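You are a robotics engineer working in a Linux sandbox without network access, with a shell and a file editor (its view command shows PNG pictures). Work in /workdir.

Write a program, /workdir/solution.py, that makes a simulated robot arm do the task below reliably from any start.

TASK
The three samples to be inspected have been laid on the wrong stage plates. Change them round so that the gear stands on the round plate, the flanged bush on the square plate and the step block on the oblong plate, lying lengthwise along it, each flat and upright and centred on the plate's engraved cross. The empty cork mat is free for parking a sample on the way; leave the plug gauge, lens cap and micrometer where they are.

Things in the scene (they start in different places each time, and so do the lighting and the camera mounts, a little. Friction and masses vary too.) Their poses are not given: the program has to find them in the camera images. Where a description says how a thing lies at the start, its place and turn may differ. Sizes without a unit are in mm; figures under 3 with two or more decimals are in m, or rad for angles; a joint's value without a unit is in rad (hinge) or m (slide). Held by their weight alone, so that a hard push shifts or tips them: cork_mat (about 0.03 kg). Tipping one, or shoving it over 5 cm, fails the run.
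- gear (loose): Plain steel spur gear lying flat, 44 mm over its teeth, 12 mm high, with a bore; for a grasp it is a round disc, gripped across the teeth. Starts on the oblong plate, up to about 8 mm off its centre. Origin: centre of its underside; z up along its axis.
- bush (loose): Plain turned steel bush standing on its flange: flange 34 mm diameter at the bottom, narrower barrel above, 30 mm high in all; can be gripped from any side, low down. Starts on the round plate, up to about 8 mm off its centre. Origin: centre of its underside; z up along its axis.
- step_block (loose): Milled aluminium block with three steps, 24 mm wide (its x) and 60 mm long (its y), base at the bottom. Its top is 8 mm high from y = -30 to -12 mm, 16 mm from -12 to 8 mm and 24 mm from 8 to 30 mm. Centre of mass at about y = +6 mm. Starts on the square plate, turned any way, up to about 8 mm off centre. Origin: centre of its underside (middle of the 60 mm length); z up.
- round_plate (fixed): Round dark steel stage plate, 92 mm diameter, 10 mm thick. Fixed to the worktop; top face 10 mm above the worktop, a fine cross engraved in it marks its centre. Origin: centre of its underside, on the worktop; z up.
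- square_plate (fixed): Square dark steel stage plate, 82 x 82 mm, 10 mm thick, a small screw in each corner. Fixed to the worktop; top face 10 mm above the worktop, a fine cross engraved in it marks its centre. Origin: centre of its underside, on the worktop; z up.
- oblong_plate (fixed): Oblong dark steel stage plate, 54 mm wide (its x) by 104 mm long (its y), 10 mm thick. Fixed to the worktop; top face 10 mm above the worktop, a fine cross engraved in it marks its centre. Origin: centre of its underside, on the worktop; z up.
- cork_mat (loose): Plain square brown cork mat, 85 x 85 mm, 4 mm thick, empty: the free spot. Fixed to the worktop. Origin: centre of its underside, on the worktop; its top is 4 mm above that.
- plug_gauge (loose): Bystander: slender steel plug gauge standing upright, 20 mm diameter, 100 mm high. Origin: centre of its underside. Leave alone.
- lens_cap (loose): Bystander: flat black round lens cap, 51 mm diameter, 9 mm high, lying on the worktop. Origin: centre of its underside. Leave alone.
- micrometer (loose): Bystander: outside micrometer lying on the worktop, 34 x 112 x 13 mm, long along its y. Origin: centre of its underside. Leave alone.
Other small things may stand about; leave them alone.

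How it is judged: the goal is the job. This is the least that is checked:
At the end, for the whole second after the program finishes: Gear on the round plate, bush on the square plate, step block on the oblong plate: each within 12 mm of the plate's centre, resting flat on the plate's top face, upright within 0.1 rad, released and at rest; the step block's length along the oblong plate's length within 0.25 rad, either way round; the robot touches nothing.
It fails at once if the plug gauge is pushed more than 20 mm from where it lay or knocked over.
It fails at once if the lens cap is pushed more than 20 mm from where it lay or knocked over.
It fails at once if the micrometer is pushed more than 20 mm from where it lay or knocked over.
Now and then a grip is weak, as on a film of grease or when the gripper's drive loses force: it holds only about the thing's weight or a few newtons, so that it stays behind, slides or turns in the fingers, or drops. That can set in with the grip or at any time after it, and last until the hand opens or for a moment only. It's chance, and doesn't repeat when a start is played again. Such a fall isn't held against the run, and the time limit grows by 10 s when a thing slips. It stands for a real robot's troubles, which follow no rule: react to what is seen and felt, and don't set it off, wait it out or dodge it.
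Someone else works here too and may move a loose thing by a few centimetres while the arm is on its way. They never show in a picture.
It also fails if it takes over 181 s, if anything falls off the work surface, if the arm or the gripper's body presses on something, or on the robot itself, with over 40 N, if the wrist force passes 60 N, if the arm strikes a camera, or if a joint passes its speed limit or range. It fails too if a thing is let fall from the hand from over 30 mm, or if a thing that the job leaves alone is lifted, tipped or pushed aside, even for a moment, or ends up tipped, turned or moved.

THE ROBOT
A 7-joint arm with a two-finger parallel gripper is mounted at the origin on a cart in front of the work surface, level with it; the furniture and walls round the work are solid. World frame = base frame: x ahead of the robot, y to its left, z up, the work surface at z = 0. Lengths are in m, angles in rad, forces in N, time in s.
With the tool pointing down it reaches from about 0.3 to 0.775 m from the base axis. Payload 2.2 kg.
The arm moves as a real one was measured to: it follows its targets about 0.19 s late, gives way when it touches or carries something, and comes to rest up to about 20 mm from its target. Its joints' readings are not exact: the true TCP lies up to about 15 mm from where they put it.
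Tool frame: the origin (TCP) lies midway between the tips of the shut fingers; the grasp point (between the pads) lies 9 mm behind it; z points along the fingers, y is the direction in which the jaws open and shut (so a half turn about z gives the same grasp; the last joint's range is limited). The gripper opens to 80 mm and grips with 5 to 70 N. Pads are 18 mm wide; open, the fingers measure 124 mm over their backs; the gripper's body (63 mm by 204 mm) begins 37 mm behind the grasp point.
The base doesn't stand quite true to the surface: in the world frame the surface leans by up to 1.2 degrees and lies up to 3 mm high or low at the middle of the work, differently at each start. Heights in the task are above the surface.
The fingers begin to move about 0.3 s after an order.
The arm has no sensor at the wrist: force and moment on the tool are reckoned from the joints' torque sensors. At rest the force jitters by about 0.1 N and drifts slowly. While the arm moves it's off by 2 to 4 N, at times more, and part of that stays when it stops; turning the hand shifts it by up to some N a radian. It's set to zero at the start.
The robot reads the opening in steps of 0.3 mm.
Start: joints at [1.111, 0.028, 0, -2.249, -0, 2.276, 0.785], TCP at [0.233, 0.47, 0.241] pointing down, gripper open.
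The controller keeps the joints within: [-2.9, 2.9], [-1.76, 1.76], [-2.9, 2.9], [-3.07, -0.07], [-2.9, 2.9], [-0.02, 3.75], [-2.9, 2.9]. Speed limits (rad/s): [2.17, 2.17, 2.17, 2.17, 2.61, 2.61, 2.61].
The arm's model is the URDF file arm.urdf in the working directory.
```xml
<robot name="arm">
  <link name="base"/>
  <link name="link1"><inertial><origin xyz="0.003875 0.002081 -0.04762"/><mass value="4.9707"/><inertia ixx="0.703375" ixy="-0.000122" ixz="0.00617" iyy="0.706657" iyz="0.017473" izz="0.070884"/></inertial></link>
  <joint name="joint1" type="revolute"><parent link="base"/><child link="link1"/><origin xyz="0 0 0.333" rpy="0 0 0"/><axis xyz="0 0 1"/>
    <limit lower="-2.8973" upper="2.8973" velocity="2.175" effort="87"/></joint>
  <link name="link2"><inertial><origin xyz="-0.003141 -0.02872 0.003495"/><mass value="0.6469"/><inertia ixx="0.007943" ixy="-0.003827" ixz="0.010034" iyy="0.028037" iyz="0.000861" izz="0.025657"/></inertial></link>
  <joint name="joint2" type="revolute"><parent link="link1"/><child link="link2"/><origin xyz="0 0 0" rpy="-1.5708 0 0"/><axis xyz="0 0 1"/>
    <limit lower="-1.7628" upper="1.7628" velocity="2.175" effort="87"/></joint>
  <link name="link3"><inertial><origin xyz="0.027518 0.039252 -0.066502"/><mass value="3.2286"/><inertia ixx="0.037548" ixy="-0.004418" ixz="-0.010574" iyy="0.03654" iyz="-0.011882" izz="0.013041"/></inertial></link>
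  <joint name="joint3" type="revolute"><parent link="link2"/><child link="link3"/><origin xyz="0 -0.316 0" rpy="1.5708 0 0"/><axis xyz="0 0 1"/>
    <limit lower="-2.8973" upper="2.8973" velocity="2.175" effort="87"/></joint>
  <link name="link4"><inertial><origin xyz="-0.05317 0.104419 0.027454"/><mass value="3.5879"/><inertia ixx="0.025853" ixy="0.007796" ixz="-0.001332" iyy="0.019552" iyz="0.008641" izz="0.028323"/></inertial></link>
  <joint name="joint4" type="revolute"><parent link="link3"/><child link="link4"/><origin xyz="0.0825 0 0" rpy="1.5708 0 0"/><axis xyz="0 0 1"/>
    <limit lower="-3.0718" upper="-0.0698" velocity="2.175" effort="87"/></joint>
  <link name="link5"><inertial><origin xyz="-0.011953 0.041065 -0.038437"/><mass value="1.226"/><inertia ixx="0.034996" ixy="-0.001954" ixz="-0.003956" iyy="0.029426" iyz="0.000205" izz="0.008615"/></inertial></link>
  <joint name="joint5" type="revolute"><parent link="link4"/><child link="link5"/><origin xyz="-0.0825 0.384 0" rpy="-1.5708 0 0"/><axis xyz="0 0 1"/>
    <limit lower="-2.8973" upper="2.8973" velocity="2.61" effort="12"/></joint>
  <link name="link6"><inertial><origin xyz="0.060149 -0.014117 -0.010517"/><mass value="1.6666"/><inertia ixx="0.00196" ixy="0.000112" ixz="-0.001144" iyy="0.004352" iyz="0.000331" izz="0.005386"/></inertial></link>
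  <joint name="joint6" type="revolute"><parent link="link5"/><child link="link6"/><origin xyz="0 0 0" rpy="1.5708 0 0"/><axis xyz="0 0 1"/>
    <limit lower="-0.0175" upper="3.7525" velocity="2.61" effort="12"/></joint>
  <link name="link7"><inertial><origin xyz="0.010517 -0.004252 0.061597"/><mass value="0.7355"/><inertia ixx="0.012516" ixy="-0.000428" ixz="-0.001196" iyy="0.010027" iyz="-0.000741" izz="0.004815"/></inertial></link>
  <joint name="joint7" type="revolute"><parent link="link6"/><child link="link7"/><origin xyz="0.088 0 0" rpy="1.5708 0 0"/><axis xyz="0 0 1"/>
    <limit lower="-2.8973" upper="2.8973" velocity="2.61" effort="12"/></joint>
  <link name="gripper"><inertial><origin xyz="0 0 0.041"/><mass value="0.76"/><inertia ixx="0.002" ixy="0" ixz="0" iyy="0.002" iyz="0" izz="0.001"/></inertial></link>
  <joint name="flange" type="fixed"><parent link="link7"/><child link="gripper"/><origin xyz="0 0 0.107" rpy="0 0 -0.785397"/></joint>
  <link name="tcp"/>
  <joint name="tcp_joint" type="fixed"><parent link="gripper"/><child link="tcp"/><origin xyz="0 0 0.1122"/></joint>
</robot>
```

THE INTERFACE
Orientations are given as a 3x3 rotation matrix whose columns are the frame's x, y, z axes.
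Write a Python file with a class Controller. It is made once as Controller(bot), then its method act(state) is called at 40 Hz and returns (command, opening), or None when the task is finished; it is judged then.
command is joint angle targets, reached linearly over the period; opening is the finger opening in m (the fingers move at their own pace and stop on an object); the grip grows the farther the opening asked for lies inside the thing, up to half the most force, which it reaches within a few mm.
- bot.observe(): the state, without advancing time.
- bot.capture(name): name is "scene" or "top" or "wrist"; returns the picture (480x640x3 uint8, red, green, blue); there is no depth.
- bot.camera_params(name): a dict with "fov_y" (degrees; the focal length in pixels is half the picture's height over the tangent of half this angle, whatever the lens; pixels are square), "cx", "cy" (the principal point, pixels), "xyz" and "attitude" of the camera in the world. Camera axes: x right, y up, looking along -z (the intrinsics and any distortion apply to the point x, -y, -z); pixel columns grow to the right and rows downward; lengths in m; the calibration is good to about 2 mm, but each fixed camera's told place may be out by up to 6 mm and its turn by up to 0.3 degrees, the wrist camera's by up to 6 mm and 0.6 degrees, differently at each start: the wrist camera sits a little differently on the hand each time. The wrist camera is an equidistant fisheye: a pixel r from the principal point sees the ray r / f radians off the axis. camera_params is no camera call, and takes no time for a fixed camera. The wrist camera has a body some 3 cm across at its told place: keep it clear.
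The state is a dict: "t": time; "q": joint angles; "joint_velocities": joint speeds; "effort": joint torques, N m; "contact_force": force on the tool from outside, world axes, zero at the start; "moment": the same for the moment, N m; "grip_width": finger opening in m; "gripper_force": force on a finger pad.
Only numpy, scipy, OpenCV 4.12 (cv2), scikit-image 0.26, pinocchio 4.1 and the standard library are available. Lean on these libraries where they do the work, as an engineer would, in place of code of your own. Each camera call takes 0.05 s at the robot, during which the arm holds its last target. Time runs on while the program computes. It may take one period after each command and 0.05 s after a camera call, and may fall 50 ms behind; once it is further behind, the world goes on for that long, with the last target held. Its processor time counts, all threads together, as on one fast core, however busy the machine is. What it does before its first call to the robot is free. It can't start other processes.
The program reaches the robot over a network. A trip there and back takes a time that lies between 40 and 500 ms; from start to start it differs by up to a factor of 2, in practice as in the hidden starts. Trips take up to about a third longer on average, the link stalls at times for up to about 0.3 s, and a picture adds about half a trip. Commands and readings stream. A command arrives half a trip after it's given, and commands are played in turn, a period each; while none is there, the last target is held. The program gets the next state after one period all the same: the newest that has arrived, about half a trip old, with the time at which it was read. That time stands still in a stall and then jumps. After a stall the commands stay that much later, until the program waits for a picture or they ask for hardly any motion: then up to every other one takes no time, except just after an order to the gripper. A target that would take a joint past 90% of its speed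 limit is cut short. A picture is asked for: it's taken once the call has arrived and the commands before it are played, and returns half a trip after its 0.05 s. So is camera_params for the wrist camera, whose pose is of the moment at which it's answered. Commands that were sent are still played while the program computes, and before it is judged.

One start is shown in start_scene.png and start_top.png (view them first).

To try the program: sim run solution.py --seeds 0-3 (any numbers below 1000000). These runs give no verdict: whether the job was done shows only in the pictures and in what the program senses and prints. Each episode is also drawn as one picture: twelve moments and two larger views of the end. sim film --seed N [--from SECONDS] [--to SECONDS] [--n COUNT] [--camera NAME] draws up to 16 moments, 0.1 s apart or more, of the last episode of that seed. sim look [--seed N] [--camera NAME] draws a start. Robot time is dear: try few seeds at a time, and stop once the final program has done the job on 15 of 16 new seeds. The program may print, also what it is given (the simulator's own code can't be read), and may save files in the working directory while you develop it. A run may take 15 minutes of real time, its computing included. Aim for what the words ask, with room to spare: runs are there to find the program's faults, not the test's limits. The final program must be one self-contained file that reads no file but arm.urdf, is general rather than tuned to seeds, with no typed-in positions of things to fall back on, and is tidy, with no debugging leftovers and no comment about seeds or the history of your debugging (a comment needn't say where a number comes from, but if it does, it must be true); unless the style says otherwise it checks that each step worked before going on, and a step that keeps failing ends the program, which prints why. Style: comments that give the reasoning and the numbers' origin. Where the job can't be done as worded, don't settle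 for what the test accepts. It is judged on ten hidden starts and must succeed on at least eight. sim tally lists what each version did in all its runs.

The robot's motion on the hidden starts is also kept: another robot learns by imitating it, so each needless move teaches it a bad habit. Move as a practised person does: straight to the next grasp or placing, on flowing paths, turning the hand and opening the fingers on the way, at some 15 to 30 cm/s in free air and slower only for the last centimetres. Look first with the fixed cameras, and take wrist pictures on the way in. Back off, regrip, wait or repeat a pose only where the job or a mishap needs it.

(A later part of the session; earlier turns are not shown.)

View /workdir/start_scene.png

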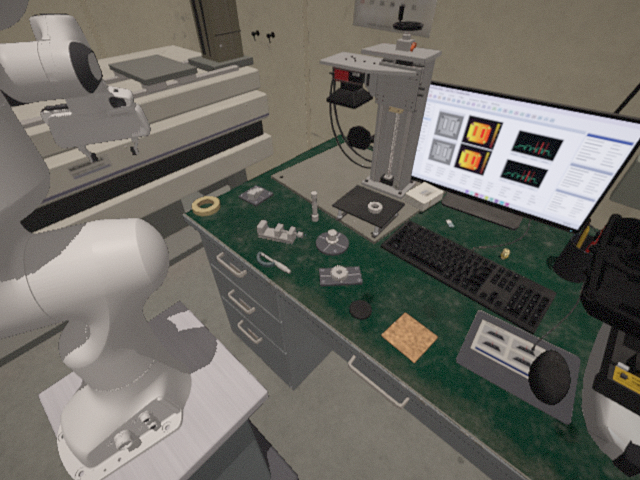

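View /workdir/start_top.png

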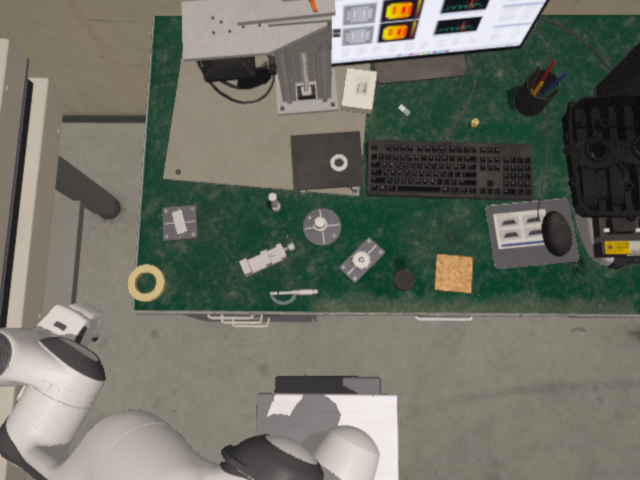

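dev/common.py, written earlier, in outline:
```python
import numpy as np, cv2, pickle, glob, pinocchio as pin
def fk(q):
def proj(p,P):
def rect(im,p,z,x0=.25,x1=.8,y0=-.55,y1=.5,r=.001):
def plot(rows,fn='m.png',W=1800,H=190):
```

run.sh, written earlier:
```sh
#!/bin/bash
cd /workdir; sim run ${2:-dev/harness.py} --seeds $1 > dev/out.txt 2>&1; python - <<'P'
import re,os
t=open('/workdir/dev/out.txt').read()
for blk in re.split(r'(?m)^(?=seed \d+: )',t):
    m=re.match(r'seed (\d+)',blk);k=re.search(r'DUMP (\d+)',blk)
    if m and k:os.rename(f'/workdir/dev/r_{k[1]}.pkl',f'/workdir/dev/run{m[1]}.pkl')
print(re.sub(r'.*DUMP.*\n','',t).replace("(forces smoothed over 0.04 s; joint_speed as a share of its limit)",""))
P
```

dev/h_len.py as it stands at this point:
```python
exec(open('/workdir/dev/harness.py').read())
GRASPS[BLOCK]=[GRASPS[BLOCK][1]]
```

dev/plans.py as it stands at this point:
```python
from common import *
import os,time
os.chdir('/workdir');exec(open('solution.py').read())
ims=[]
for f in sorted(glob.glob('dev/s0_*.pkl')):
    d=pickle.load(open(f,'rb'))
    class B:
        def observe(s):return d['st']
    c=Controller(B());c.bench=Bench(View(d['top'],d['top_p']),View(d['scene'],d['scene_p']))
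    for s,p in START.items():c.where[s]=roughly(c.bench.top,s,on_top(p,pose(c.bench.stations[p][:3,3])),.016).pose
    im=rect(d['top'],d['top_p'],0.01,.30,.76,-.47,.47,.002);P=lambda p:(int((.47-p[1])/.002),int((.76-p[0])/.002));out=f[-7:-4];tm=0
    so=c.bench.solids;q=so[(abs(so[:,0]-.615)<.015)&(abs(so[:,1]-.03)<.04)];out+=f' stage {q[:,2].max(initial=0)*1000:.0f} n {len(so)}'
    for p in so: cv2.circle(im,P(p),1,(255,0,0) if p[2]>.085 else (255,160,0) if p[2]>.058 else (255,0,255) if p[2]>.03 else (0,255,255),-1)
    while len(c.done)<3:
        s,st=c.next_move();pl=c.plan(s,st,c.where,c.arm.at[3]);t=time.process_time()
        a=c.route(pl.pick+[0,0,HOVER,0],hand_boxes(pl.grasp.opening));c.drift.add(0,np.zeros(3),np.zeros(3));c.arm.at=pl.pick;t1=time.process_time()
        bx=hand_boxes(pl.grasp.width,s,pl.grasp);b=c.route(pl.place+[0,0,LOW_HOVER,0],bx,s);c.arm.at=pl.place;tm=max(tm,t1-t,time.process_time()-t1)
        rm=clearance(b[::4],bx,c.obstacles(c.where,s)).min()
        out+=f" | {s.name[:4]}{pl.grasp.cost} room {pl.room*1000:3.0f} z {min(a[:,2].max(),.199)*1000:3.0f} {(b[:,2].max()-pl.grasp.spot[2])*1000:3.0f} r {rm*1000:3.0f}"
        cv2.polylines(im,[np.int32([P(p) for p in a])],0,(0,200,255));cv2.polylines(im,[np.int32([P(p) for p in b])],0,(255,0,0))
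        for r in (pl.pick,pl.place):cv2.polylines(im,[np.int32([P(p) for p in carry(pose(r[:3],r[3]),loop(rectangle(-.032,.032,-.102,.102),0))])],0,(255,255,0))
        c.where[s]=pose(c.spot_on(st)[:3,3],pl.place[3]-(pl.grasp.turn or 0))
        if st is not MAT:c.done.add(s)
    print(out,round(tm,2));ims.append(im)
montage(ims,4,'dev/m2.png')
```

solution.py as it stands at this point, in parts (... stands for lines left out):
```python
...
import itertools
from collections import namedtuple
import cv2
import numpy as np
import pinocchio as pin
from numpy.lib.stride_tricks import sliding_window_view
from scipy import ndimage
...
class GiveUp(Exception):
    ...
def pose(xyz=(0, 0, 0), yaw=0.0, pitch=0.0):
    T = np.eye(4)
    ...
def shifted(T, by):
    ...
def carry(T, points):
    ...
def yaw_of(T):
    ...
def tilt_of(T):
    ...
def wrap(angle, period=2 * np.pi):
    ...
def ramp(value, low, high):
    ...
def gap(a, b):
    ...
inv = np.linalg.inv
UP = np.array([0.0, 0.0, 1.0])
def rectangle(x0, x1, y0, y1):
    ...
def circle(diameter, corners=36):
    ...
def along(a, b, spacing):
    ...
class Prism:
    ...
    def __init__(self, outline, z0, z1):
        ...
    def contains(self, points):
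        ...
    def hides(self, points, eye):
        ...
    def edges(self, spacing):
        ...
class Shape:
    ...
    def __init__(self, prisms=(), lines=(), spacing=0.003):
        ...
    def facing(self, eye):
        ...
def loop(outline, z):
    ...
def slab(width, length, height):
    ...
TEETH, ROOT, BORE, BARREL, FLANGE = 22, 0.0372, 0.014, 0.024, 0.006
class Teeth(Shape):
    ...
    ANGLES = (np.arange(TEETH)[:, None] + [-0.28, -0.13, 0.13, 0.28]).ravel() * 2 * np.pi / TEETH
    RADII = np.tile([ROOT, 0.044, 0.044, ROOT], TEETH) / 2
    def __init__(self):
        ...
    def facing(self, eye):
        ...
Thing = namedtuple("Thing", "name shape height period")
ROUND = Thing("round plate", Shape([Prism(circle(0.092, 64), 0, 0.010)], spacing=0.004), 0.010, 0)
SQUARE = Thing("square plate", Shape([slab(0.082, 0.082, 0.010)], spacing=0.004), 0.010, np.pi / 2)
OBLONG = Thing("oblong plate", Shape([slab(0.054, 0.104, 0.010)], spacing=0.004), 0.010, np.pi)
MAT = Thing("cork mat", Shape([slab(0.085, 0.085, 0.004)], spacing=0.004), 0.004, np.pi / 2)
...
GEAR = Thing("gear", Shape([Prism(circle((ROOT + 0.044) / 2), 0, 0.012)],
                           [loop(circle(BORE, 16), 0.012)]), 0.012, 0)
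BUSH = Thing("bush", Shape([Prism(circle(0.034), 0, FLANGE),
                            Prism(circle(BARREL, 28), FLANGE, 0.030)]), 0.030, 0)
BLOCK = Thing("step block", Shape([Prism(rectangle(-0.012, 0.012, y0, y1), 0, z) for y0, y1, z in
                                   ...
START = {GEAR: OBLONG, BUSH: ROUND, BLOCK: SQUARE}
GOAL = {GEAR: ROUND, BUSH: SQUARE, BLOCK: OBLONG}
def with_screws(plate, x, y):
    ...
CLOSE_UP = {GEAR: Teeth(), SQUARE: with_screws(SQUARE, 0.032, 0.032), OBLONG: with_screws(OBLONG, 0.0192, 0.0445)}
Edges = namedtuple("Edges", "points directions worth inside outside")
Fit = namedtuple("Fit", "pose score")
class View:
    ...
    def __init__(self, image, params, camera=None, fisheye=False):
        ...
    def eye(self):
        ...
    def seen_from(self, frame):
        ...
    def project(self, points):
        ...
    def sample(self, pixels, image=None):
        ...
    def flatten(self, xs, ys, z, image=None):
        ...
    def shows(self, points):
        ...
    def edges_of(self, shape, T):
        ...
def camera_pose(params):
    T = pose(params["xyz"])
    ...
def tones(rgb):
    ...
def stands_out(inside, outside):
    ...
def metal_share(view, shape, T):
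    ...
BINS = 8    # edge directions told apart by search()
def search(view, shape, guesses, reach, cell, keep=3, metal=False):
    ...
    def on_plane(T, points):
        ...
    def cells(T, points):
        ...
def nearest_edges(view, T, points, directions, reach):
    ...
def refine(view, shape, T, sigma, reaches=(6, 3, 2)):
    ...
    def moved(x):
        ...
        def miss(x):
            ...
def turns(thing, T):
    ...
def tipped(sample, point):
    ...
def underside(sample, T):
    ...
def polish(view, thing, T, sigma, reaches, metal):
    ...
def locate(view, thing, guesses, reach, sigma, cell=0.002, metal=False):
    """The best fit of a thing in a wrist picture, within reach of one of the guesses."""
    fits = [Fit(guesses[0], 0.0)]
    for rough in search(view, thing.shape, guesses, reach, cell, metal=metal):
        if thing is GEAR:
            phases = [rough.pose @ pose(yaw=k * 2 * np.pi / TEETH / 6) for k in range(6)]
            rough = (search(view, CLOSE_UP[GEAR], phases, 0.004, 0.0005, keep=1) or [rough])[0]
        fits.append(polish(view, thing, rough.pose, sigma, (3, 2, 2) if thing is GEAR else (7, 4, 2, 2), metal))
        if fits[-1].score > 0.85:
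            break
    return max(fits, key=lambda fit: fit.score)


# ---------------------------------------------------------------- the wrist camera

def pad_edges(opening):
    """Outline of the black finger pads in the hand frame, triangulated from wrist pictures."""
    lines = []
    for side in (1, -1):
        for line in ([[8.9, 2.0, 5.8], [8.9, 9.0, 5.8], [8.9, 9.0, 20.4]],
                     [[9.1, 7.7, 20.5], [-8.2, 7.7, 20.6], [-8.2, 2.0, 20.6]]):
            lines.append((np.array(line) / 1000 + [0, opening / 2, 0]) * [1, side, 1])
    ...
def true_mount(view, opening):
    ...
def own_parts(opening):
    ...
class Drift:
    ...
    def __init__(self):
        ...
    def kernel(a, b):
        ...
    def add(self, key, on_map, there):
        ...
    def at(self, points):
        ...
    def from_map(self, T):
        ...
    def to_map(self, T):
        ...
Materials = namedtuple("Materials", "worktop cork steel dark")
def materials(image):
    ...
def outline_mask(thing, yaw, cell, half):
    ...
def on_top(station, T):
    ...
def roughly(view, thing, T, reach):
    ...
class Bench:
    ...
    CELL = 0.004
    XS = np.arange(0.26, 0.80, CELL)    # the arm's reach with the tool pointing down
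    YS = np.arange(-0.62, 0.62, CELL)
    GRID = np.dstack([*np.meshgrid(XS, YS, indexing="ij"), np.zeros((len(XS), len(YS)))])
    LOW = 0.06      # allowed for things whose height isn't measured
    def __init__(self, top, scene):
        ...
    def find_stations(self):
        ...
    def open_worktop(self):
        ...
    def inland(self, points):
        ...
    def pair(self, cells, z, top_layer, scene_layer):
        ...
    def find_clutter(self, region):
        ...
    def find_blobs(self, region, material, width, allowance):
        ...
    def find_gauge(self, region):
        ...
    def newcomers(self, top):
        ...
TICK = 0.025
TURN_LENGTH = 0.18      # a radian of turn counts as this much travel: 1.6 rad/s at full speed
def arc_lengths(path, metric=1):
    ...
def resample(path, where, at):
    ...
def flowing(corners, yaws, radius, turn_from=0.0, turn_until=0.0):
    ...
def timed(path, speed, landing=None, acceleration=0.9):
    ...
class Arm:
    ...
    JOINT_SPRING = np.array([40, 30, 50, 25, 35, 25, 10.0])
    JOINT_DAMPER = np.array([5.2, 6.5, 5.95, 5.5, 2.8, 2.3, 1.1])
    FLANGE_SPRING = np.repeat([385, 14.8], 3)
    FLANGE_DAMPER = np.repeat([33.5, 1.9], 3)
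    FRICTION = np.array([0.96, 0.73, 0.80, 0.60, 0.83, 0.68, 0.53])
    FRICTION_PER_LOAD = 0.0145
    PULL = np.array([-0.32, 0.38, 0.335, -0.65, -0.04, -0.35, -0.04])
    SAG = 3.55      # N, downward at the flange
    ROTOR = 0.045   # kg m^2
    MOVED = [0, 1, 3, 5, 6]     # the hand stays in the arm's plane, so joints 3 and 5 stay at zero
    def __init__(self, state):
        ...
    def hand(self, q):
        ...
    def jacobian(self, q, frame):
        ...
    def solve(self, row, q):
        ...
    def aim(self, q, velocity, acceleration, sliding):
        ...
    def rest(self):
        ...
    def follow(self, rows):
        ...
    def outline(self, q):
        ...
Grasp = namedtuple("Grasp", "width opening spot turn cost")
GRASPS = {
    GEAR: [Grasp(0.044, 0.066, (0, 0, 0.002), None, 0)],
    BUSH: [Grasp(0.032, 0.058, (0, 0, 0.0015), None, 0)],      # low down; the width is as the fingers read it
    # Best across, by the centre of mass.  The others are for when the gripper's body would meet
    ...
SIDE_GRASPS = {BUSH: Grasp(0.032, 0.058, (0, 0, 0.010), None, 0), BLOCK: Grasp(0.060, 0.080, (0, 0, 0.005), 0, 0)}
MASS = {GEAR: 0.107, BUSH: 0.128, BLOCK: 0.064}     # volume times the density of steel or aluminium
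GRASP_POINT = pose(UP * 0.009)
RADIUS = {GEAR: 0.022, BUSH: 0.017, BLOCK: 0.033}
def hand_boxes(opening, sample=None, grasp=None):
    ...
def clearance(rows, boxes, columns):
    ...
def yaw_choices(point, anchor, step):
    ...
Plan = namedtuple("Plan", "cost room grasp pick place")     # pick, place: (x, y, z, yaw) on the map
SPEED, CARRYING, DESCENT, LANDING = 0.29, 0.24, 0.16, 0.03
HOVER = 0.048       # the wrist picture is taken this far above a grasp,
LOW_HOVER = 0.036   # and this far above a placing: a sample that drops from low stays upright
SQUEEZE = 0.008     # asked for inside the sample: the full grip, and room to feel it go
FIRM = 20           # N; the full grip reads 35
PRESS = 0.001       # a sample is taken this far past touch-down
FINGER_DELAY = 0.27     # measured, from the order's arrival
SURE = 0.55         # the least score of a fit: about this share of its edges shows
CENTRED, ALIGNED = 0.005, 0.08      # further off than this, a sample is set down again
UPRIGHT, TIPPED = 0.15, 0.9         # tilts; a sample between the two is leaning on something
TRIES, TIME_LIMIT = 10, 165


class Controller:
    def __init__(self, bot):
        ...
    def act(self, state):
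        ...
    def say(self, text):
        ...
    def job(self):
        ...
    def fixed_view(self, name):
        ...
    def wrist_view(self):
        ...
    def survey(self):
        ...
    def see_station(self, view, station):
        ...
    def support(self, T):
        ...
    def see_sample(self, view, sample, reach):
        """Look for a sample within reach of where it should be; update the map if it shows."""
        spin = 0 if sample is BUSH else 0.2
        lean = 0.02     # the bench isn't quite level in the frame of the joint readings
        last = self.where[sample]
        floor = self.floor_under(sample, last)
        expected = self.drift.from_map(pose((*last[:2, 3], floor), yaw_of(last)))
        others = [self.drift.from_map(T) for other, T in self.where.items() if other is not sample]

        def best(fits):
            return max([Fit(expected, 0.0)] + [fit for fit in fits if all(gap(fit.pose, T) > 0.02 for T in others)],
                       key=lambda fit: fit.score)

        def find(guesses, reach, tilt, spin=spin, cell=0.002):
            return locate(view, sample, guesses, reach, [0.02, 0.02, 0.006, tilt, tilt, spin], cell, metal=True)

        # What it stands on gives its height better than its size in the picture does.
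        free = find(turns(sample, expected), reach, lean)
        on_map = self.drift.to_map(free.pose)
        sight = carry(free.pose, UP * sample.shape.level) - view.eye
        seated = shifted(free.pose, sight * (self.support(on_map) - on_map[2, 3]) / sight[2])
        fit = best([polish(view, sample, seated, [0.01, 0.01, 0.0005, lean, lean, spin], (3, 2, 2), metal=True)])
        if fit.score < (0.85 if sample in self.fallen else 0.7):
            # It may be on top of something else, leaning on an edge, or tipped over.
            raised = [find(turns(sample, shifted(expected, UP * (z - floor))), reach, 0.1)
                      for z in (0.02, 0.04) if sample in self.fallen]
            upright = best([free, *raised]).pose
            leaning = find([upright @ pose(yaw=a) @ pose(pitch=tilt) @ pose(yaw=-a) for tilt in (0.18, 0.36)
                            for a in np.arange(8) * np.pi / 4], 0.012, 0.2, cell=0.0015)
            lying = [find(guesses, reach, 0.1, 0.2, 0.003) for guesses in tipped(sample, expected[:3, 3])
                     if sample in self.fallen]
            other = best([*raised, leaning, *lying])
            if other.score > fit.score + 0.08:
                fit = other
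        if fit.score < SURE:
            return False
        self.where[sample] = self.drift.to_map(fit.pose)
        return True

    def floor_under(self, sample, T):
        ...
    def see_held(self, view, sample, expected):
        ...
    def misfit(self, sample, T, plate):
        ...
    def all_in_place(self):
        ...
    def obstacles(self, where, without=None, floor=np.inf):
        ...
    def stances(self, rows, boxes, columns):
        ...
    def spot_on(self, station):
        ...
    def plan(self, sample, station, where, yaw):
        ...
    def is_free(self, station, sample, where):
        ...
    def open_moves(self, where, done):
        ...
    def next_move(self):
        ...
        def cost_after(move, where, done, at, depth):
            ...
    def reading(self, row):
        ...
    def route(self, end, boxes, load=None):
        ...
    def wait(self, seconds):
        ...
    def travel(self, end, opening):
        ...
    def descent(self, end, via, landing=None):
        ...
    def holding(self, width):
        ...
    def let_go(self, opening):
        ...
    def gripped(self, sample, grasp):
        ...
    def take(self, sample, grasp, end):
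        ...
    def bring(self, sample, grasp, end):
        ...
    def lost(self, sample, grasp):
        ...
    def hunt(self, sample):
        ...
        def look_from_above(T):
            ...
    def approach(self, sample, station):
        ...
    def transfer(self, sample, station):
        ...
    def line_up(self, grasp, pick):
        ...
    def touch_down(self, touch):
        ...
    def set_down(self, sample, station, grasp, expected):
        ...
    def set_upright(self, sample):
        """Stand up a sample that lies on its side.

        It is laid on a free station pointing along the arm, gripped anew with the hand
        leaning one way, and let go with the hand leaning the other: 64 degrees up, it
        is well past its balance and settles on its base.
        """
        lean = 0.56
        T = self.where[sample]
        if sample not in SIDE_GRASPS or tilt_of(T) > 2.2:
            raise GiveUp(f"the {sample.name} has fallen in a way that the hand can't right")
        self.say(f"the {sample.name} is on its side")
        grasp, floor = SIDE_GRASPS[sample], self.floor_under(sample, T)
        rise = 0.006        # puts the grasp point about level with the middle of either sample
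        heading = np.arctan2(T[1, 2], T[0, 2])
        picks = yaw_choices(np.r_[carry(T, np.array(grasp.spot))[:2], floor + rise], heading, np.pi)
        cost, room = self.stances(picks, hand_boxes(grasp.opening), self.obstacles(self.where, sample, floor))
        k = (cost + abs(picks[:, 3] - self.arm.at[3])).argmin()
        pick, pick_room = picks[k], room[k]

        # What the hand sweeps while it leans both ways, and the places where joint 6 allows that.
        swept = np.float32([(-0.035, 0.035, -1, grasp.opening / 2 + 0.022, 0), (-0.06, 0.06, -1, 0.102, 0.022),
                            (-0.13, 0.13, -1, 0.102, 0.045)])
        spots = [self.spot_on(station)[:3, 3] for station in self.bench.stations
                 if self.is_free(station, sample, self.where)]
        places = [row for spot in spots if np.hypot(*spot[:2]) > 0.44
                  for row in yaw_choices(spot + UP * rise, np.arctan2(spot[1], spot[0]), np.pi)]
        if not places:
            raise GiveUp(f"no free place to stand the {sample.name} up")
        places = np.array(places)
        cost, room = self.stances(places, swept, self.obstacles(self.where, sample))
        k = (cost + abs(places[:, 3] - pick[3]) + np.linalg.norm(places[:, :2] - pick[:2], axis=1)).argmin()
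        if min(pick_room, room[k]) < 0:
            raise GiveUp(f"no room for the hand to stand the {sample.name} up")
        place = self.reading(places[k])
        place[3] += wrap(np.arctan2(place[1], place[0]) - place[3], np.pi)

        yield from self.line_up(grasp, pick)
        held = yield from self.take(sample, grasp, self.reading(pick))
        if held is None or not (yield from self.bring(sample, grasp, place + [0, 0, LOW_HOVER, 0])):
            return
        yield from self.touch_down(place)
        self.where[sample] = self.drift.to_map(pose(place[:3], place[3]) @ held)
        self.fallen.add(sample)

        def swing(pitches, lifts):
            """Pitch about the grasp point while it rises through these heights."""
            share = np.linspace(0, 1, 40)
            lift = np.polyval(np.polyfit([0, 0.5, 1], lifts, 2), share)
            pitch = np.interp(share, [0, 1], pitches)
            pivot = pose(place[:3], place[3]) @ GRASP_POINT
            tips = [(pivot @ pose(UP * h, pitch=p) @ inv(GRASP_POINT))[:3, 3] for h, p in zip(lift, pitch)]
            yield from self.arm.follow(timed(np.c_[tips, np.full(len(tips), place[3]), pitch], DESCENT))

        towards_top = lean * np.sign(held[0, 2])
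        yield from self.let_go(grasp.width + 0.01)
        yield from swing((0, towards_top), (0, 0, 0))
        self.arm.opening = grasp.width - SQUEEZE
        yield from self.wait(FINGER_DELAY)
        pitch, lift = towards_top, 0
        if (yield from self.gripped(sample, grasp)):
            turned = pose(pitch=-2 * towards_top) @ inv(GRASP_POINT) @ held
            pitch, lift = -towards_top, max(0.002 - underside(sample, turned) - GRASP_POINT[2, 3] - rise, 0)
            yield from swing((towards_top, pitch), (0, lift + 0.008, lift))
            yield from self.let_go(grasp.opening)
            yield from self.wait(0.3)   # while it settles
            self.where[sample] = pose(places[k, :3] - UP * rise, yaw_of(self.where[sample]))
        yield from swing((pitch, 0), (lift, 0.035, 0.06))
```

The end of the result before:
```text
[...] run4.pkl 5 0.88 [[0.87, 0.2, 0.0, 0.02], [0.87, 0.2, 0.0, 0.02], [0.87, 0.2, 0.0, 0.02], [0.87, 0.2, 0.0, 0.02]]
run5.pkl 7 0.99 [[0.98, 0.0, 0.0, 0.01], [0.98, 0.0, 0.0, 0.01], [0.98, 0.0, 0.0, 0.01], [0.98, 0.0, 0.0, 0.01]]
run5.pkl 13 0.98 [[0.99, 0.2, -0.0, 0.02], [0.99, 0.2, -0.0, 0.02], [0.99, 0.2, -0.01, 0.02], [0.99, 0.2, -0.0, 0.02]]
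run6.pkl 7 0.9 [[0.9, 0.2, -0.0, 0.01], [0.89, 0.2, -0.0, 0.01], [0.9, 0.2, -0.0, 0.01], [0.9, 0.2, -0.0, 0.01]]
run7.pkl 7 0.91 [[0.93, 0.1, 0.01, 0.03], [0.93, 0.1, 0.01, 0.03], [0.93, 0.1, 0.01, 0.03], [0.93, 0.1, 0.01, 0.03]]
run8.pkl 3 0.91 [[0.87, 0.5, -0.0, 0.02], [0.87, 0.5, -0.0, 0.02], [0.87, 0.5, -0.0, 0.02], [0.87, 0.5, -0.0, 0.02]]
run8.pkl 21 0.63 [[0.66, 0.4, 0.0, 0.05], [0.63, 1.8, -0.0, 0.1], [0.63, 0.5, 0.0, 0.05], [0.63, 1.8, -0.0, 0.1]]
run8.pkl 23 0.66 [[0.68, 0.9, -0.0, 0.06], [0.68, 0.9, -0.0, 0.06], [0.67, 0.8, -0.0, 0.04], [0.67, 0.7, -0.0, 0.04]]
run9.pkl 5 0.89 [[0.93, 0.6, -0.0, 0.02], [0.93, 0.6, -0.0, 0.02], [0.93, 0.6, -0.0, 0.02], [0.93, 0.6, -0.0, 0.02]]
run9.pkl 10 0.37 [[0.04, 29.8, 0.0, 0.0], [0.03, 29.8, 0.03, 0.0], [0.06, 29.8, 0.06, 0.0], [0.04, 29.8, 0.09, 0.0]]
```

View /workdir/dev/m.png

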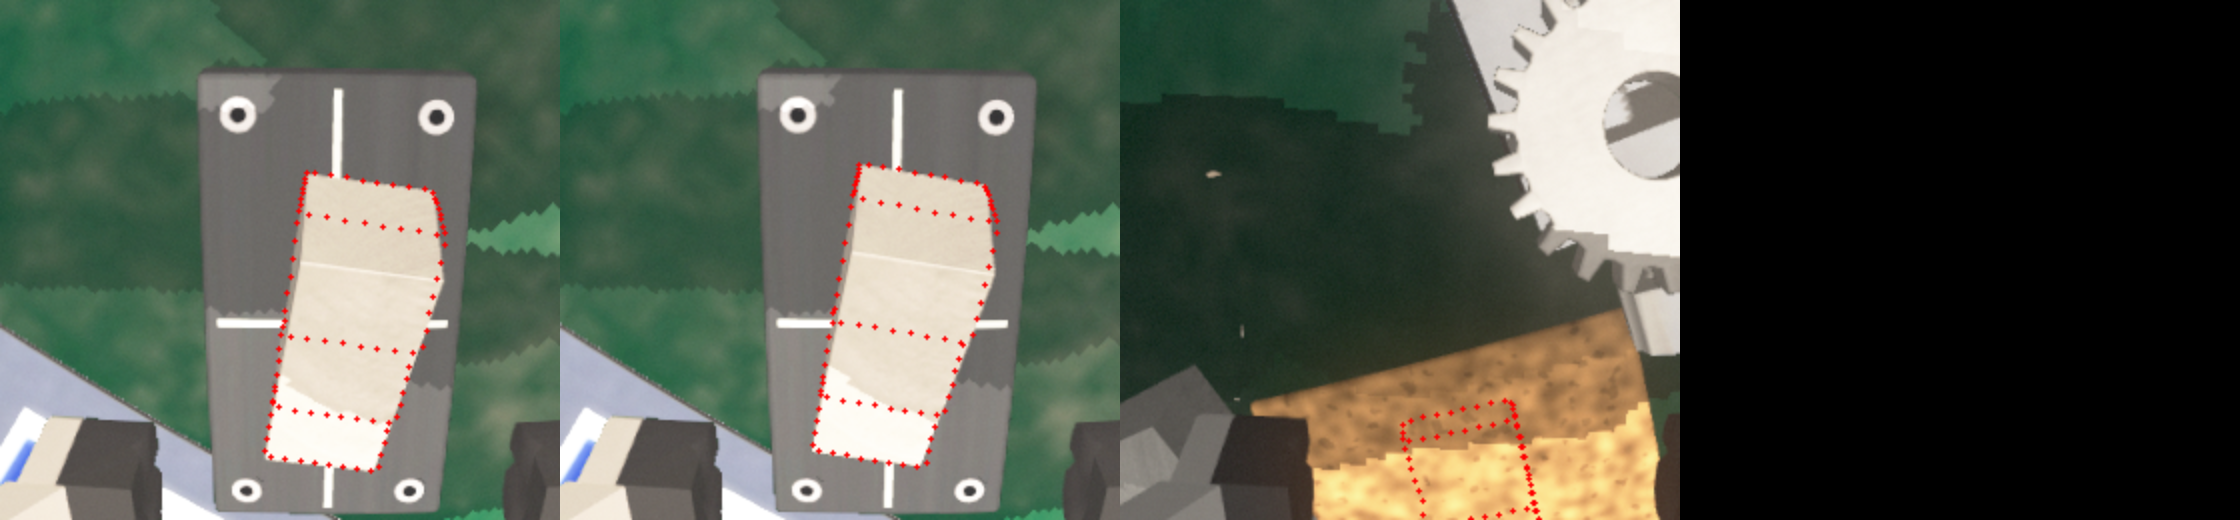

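```bash
cd /workdir && python - <<'E'
exec(open('dev/ed.py').read())
between("    fits = [Fit(guesses[0], 0.0)]\n","\n\n# ---------------------------------------------------------------- the wrist camera",'''    best = Fit(guesses[0], 0.0)
    for rough in search(view, thing.shape, guesses, reach, cell, metal=metal):
        if thing is GEAR:
            phases = [rough.pose @ pose(yaw=k * 2 * np.pi / TEETH / 6) for k in range(6)]
            rough = (search(view, CLOSE_UP[GEAR], phases, 0.004, 0.0005, keep=1) or [rough])[0]
        fit = polish(view, thing, rough.pose, sigma, (3, 2, 2) if thing is GEAR else (7, 4, 2, 2), metal)
        best = max(best, fit, key=lambda fit: fit.score)
        if best.score > GOOD:
            return best
    if thing is BLOCK:      # its sides fit as well when it is slid along by a step, so look closer
        for rough in search(view, thing.shape, [best.pose], 0.01, 0.001, metal=metal):
            best = max(best, polish(view, thing, rough.pose, sigma, (4, 2, 2), metal), key=lambda fit: fit.score)
    return best
''')
rep('''BINS = 8 ''','''SURE, GOOD = 0.55, 0.85     # scores: the least that is believed, and one that ends a search
BINS = 8 ''')
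rep("SURE = 0.55         # the least score of a fit: about this share of its edges shows\n","")
rep("(0.85 if sample in self.fallen else 0.7)","(GOOD if sample in self.fallen else 0.7)")
save()
E
cd dev; OMP_NUM_THREADS=1 python bl.py | grep -E "run28|run11|run24|run3"
```

```text
run11.pkl 9 0.96 [[0.95, 0.2, 0.0, 0.02], [0.83, 2.2, -0.0, 0.01], [0.95, 0.2, 0.0, 0.02], [0.95, 0.2, 0.0, 0.02]]
run24.pkl 5 0.7 [[0.97, 2.1, -0.01, 0.05], [0.97, 2.1, -0.01, 0.05], [0.97, 2.1, -0.01, 0.05], [0.95, 2.2, -0.01, 0.06]]
run28.pkl 3 0.85 [[0.84, 0.5, -0.0, 0.03], [0.85, 0.5, -0.0, 0.03], [0.84, 0.4, -0.0, 0.03], [0.84, 0.5, -0.0, 0.03]]
run28.pkl 9 0.97 [[0.97, 0.1, -0.0, 0.03], [0.97, 0.1, -0.0, 0.03], [0.97, 0.1, -0.0, 0.03], [0.97, 0.1, -0.0, 0.03]]
run28.pkl 11 0.93 [[0.92, 0.2, -0.0, 0.03], [0.92, 0.2, -0.0, 0.03], [0.92, 0.2, -0.0, 0.03], [0.92, 0.2, -0.0, 0.03]]
run3.pkl 3 0.68 [[0.87, 0.3, -0.0, 0.03], [0.87, 0.3, -0.0, 0.03], [0.87, 0.3, -0.0, 0.03], [0.87, 0.3, -0.0, 0.03]]
run3.pkl 4 0.6 [[0.9, 0.5, -0.0, 0.04], [0.9, 0.5, -0.0, 0.04], [0.9, 0.5, -0.0, 0.04], [0.9, 0.5, -0.0, 0.04]]
```

```bash
cd /workdir; cat > dev/h_tip.py <<'E'
exec(open('/workdir/dev/harness.py').read())
H=Controller
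WHO=BUSH
class Controller(H):
    did=False
    def transfer(s,sample,station):
        if s.did:return (yield from H.transfer(s,sample,station))
        s.did=True;sample=WHO;keep=GRASPS[sample];GRASPS[sample]=keep[-1:]
        yield from s.approach(sample,MAT)
        p=s.plan(sample,MAT,s.where,s.arm.at[3]);GRASPS[sample]=keep
        yield from s.line_up(p.grasp,p.pick)
        yield from s.take(sample,p.grasp,s.reading(p.pick))
        e=s.reading(p.place)+[0,0,.04,0];e[3]=np.arctan2(e[1],e[0])
        yield from s.bring(sample,p.grasp,e)
        a=np.r_[e,0];b=np.r_[e+[0,0,-.012,0],-1.15]
        yield from s.arm.follow(timed(np.linspace(a,b,30),.12))
        yield from s.let_go(p.grasp.opening);yield from s.wait(.5)
        yield from s.arm.follow(timed(np.array([b,b+[0,0,.03,0,.3],a+[0,0,.03,0,0]]),.12));yield from s.wait(.5)
        s.lost(sample,p.grasp)
        return True
E
sed 's/WHO=BUSH/WHO=BLOCK/' dev/h_tip.py > dev/h_tip2.py
cd dev; ./run.sh 16 dev/h_tip.py; ./run.sh 27 dev/h_tip2.py
```

```text
seed 16: stopped at 10.33 s: the force at the wrist passed 60 N (10.33 s, 0.38 s of it while the program computed)
  peaks : {'wrist_N': 60.47, 'joint_speed': 0.47}
seed 16 drawn, picture: /workdir/pics/film_55_16.png
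1 run

seed 27: stopped at 12.02 s: the force at the wrist passed 60 N (12.02 s, 0.47 s of it while the program computed)
  peaks : {'wrist_N': 61.34, 'joint_speed': 0.52}
seed 27 drawn, picture: /workdir/pics/film_56_27.png
1 run
```

```bash
cd /workdir; sim film --seed 16 --from 8.5 --to 10.4 --n 8 --camera scene
```

View /workdir/pics/film_55_16.png

```text
picture: /workdir/pics/part_2_16.png
```

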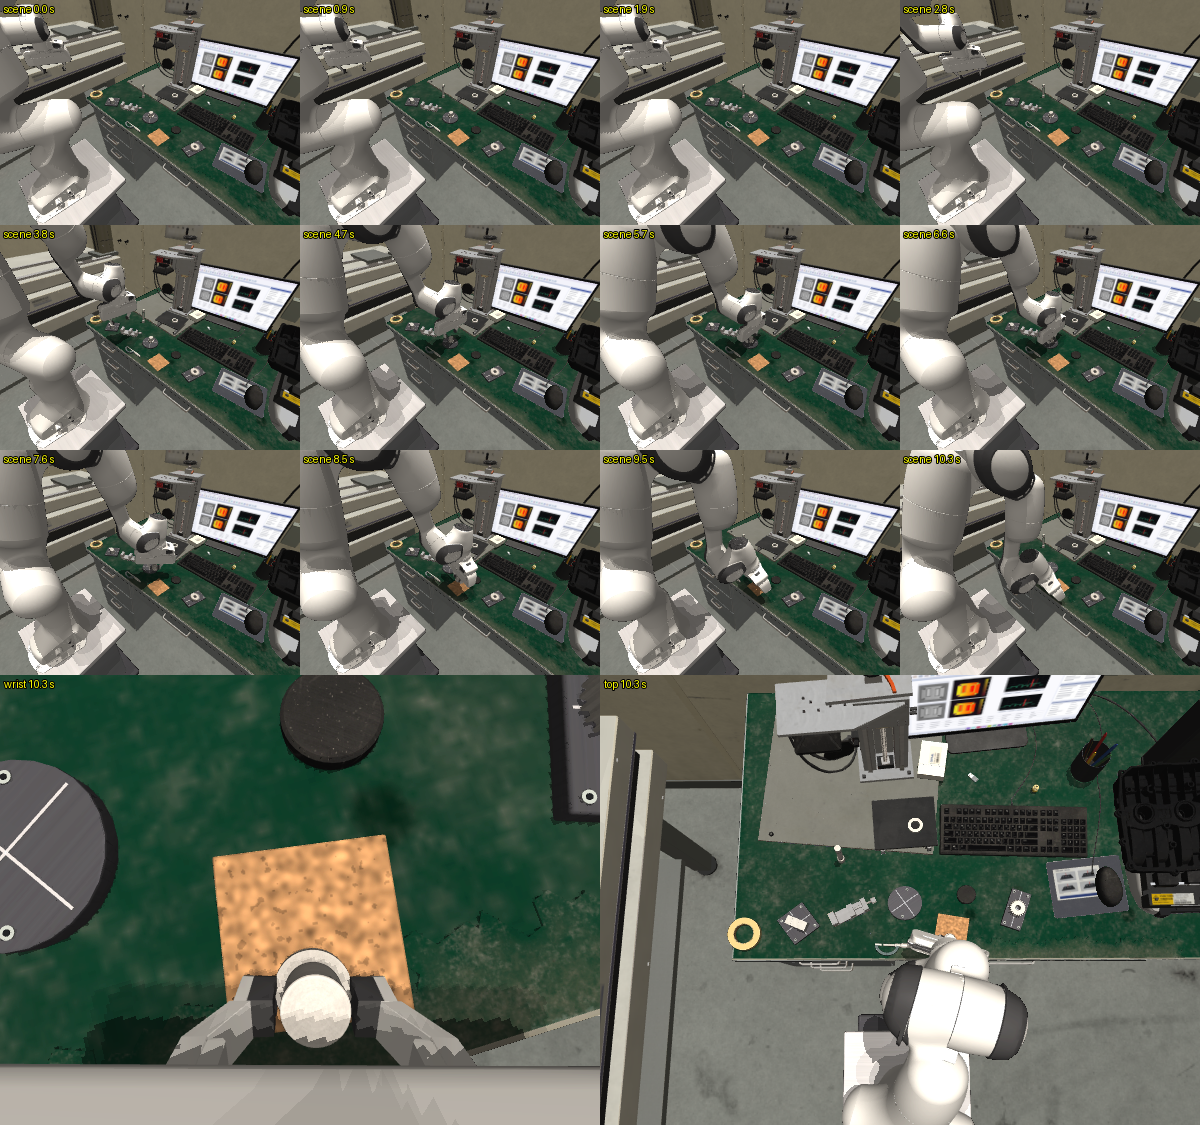

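```bash
cd /workdir/dev; cat > ik.py <<'E'
from common import *
import os
os.chdir('/workdir');exec(open('solution.py').read())
a=Arm(dict(q=[1.111,.028,0,-2.249,0,2.276,.785]))
for r in (.40,.44,.5,.56,.62,.68):
  for p in (-1.1,-.56,.56):
    q=np.array([0,.3,0,-2.3,0,2.6,.785])
    for x in np.linspace(0,p,12):q=a.solve(np.array([r,0,.02,0,x]),q)
    a.hand(q);print(r,p,q.round(2),a.data.oMi[5].translation.round(3))
E
python ik.py; python - <<'E'
from common import *
import os
os.chdir('/workdir');exec(open('solution.py').read())
for f in sorted(glob.glob('dev/s0_*.pkl')):
    d=pickle.load(open(f,'rb'));b=Bench(View(d['top'],d['top_p']),View(d['scene'],d['scene_p']));T=b.stations[MAT];print(f[-7:-4],round(np.hypot(*T[:2,3]),2),round(np.linalg.norm(b.solids[b.solids[:,2]>.025,:2]-T[:2,3],axis=1).min(),2),end=' | ')
E
```

```text
0.4 -1.1 [ 0.    1.1   0.   -2.66  0.    4.86  0.79] [0.165 0.    0.041]
0.4 -0.56 [-0.    0.59  0.   -2.85  0.    4.    0.79] [0.209 0.    0.159]
0.4 0.56 [ 0.    0.48  0.   -2.27  0.    2.19  0.79] [0.442 0.    0.252]
0.44 -1.1 [ 0.    1.05  0.   -2.59  0.    4.74  0.79] [0.205 0.    0.041]
0.44 -0.56 [-0.    0.58  0.   -2.76  0.    3.9   0.79] [0.249 0.    0.159]
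0.44 0.56 [ 0.    0.55  0.   -2.12  0.    2.12  0.79] [0.482 0.    0.252]
0.5 -1.1 [ 0.    1.01  0.   -2.46  0.    4.57  0.79] [0.265 0.    0.041]
0.5 -0.56 [-0.    0.6   0.   -2.59  0.    3.75  0.79] [ 0.309 -0.     0.159]
0.5 0.56 [ 0.    0.68  0.   -1.88  0.    2.    0.79] [0.542 0.    0.252]
0.56 -1.1 [ 0.    1.    0.   -2.32  0.    4.42  0.79] [0.325 0.    0.041]
0.56 -0.56 [-0.    0.65  0.   -2.41  0.    3.62  0.79] [ 0.369 -0.     0.159]
0.56 0.56 [ 0.    0.82  0.   -1.6   0.    1.87  0.79] [0.602 0.    0.252]
0.62 -1.1 [ 0.    1.02  0.   -2.15  0.    4.27  0.79] [0.385 0.    0.041]
0.62 -0.56 [-0.    0.71  0.   -2.22  0.    3.49  0.79] [ 0.429 -0.     0.159]
0.62 0.56 [ 0.    1.01  0.   -1.24  0.    1.69  0.79] [0.662 0.    0.252]
0.68 -1.1 [ 0.    1.07  0.   -1.95  0.    4.12  0.79] [0.445 0.    0.041]
0.68 -0.56 [-0.    0.8   0.   -2.    0.    3.36  0.79] [ 0.489 -0.     0.159]
0.68 0.56 [ 0.    1.57  0.   -0.2   0.    1.21  0.79] [0.709 0.    0.255]
000 0.52 0.12 | 001 0.55 0.14 | 002 0.52 0.17 | 003 0.46 0.17 | 004 0.43 0.2 | 005 0.57 0.12 | 006 0.53 0.13 | 007 0.49 0.03 | 008 0.64 0.16 | 009 0.47 0.07 | 010 0.58 0.09 | 011 0.63 0.12 | 012 0.46 0.16 | 013 0.66 0.19 | 014 0.5 0.12 | 015 0.55 0.07 | 016 0.42 0.22 | 017 0.49 0.15 | 018 0.49 0.14 | 019 0.44 0.17 | 020 0.6 0.09 | 021 0.46 0.13 | 022 0.51 0.13 | 023 0.47 0.05 | 024 0.64 0.15 | 025 0.55 0.27 | 026 0.62 0.14 | 027 0.5 0.22 | 028 0.56 0.07 | 029 0.58 0.09 |
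```

```bash
cd /workdir && python - <<'E'
exec(open('dev/ed.py').read())
rep('''        lean = 0.56
''','''        swing_angle = 1.12
''')
between("        # What the hand sweeps while","        if not places:",'''        # What the hand sweeps while it leans both ways, and the reaches at which the arm can do that.
        # The camera faces the base, the way in which the hand leans less.
        swept = np.float32([(-0.035, 0.035, -1, grasp.opening / 2 + 0.022, 0), (-0.06, 0.06, -1, 0.102, 0.02),
                            (-0.13, 0.13, -1, 0.102, 0.045)])
        spots = [self.spot_on(station)[:3, 3] for station in self.bench.stations
                 if self.is_free(station, sample, self.where)]
        places = [np.r_[spot + UP * rise, np.arctan2(spot[1], spot[0]) + np.pi]
                  for spot in spots if 0.4 < np.hypot(*spot[:2]) < 0.62]
''')
rep('''np.pi)

        yield from self.line_up(grasp, pick)''','''np.pi)
        inward = np.interp(np.hypot(*place[:2]), (0.4, 0.5), (0.36, 0.51))      # as far as joint 6 allows

        yield from self.line_up(grasp, pick)''')
between("        towards_top = lean","        yield from swing((pitch, 0)",'''        leans = (inward, inward - swing_angle)
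        first, second = leans if held[0, 2] > 0 else leans[::-1]    # first towards the sample's top
        yield from self.let_go(grasp.width + 0.01)
        yield from swing((0, first), (0, 0, 0))
        self.arm.opening = grasp.width - SQUEEZE
        yield from self.wait(FINGER_DELAY)
        pitch, lift = first, 0
        if (yield from self.gripped(sample, grasp)):
            turned = pose(pitch=second - first) @ inv(GRASP_POINT) @ held
            pitch, lift = second, max(0.002 - underside(sample, turned) - GRASP_POINT[2, 3] - rise, 0)
            yield from swing((first, second), (0, lift + 0.008, lift))
            yield from self.let_go(grasp.opening)
            yield from self.wait(0.3)   # while it settles
            self.where[sample] = pose(places[k, :3] - UP * rise, yaw_of(self.where[sample]))
''')
save()
s=open('dev/h_tip.py').read().replace("e[3]=np.arctan2(e[1],e[0])","e[3]=np.arctan2(e[1],e[0])+np.pi").replace("-1.15","-1.12")
open('dev/h_tip.py','w').write(s);open('dev/h_tip2.py','w').write(s.replace('WHO=BUSH','WHO=BLOCK'))
E
cd dev; cat > ik.py <<'E'
from common import *
import os
os.chdir('/workdir');exec(open('solution.py').read())
a=Arm(dict(q=[1.111,.028,0,-2.249,0,2.276,.785]))
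for r in (.40,.45,.5,.56,.63):
  i=np.interp(r, (0.4, 0.5), (0.36, 0.51))
  for p in (i,i-1.12,-1.12):
    q=np.array([0,.3,0,-2.3,0,2.6,.785-np.pi])
    for x in np.linspace(0,p,12):q=a.solve(np.array([r,0,.02,np.pi,x]),q)
    a.hand(q);print(r,round(p,2),q.round(2),a.data.oMi[5].translation.round(3))
E
python ik.py
```

```text
0.4 0.36 [-0.    0.43  0.   -2.84  0.    3.63 -2.36] [ 0.24  -0.     0.194]
0.4 -0.76 [ 0.    0.59  0.   -2.1   0.    1.93 -2.36] [0.487 0.    0.24 ]
0.4 -1.12 [ 0.    0.84  0.   -1.76  0.    1.48 -2.36] [0.559 0.    0.195]
0.45 0.44 [-0.    0.5   0.   -2.72  0.    3.65 -2.36] [ 0.278 -0.     0.182]
0.45 -0.68 [ 0.    0.65  0.   -1.97  0.    1.93 -2.36] [0.521 0.    0.245]
0.45 -1.12 [ 0.    0.96  0.   -1.51  0.    1.35 -2.36] [0.609 0.    0.195]
0.5 0.51 [-0.    0.57  0.   -2.59  0.    3.67 -2.36] [ 0.316 -0.     0.168]
0.5 -0.61 [ 0.    0.71  0.   -1.83  0.    1.93 -2.36] [0.553 0.    0.25 ]
0.5 -1.12 [ 0.    1.13  0.   -1.19  0.    1.2  -2.36] [0.659 0.    0.195]
0.56 0.51 [-0.    0.63  0.   -2.41  0.    3.54 -2.36] [ 0.376 -0.     0.168]
0.56 -0.61 [ 0.    0.86  0.   -1.54  0.    1.79 -2.36] [0.613 0.    0.25 ]
0.56 -1.12 [ 0.    1.5   0.   -0.47  0.    0.85 -2.36] [0.706 0.    0.197]
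0.63 0.51 [-0.    0.71  0.   -2.17  0.    3.39 -2.36] [ 0.446 -0.     0.168]
0.63 -0.61 [ 0.    1.11  0.   -1.06  0.    1.56 -2.36] [0.683 0.    0.25 ]
0.63 -1.12 [    0.   -1533.86     0.    -256.08     0.   -1278.89    -2.36] [-0.394 -0.     0.305]
```

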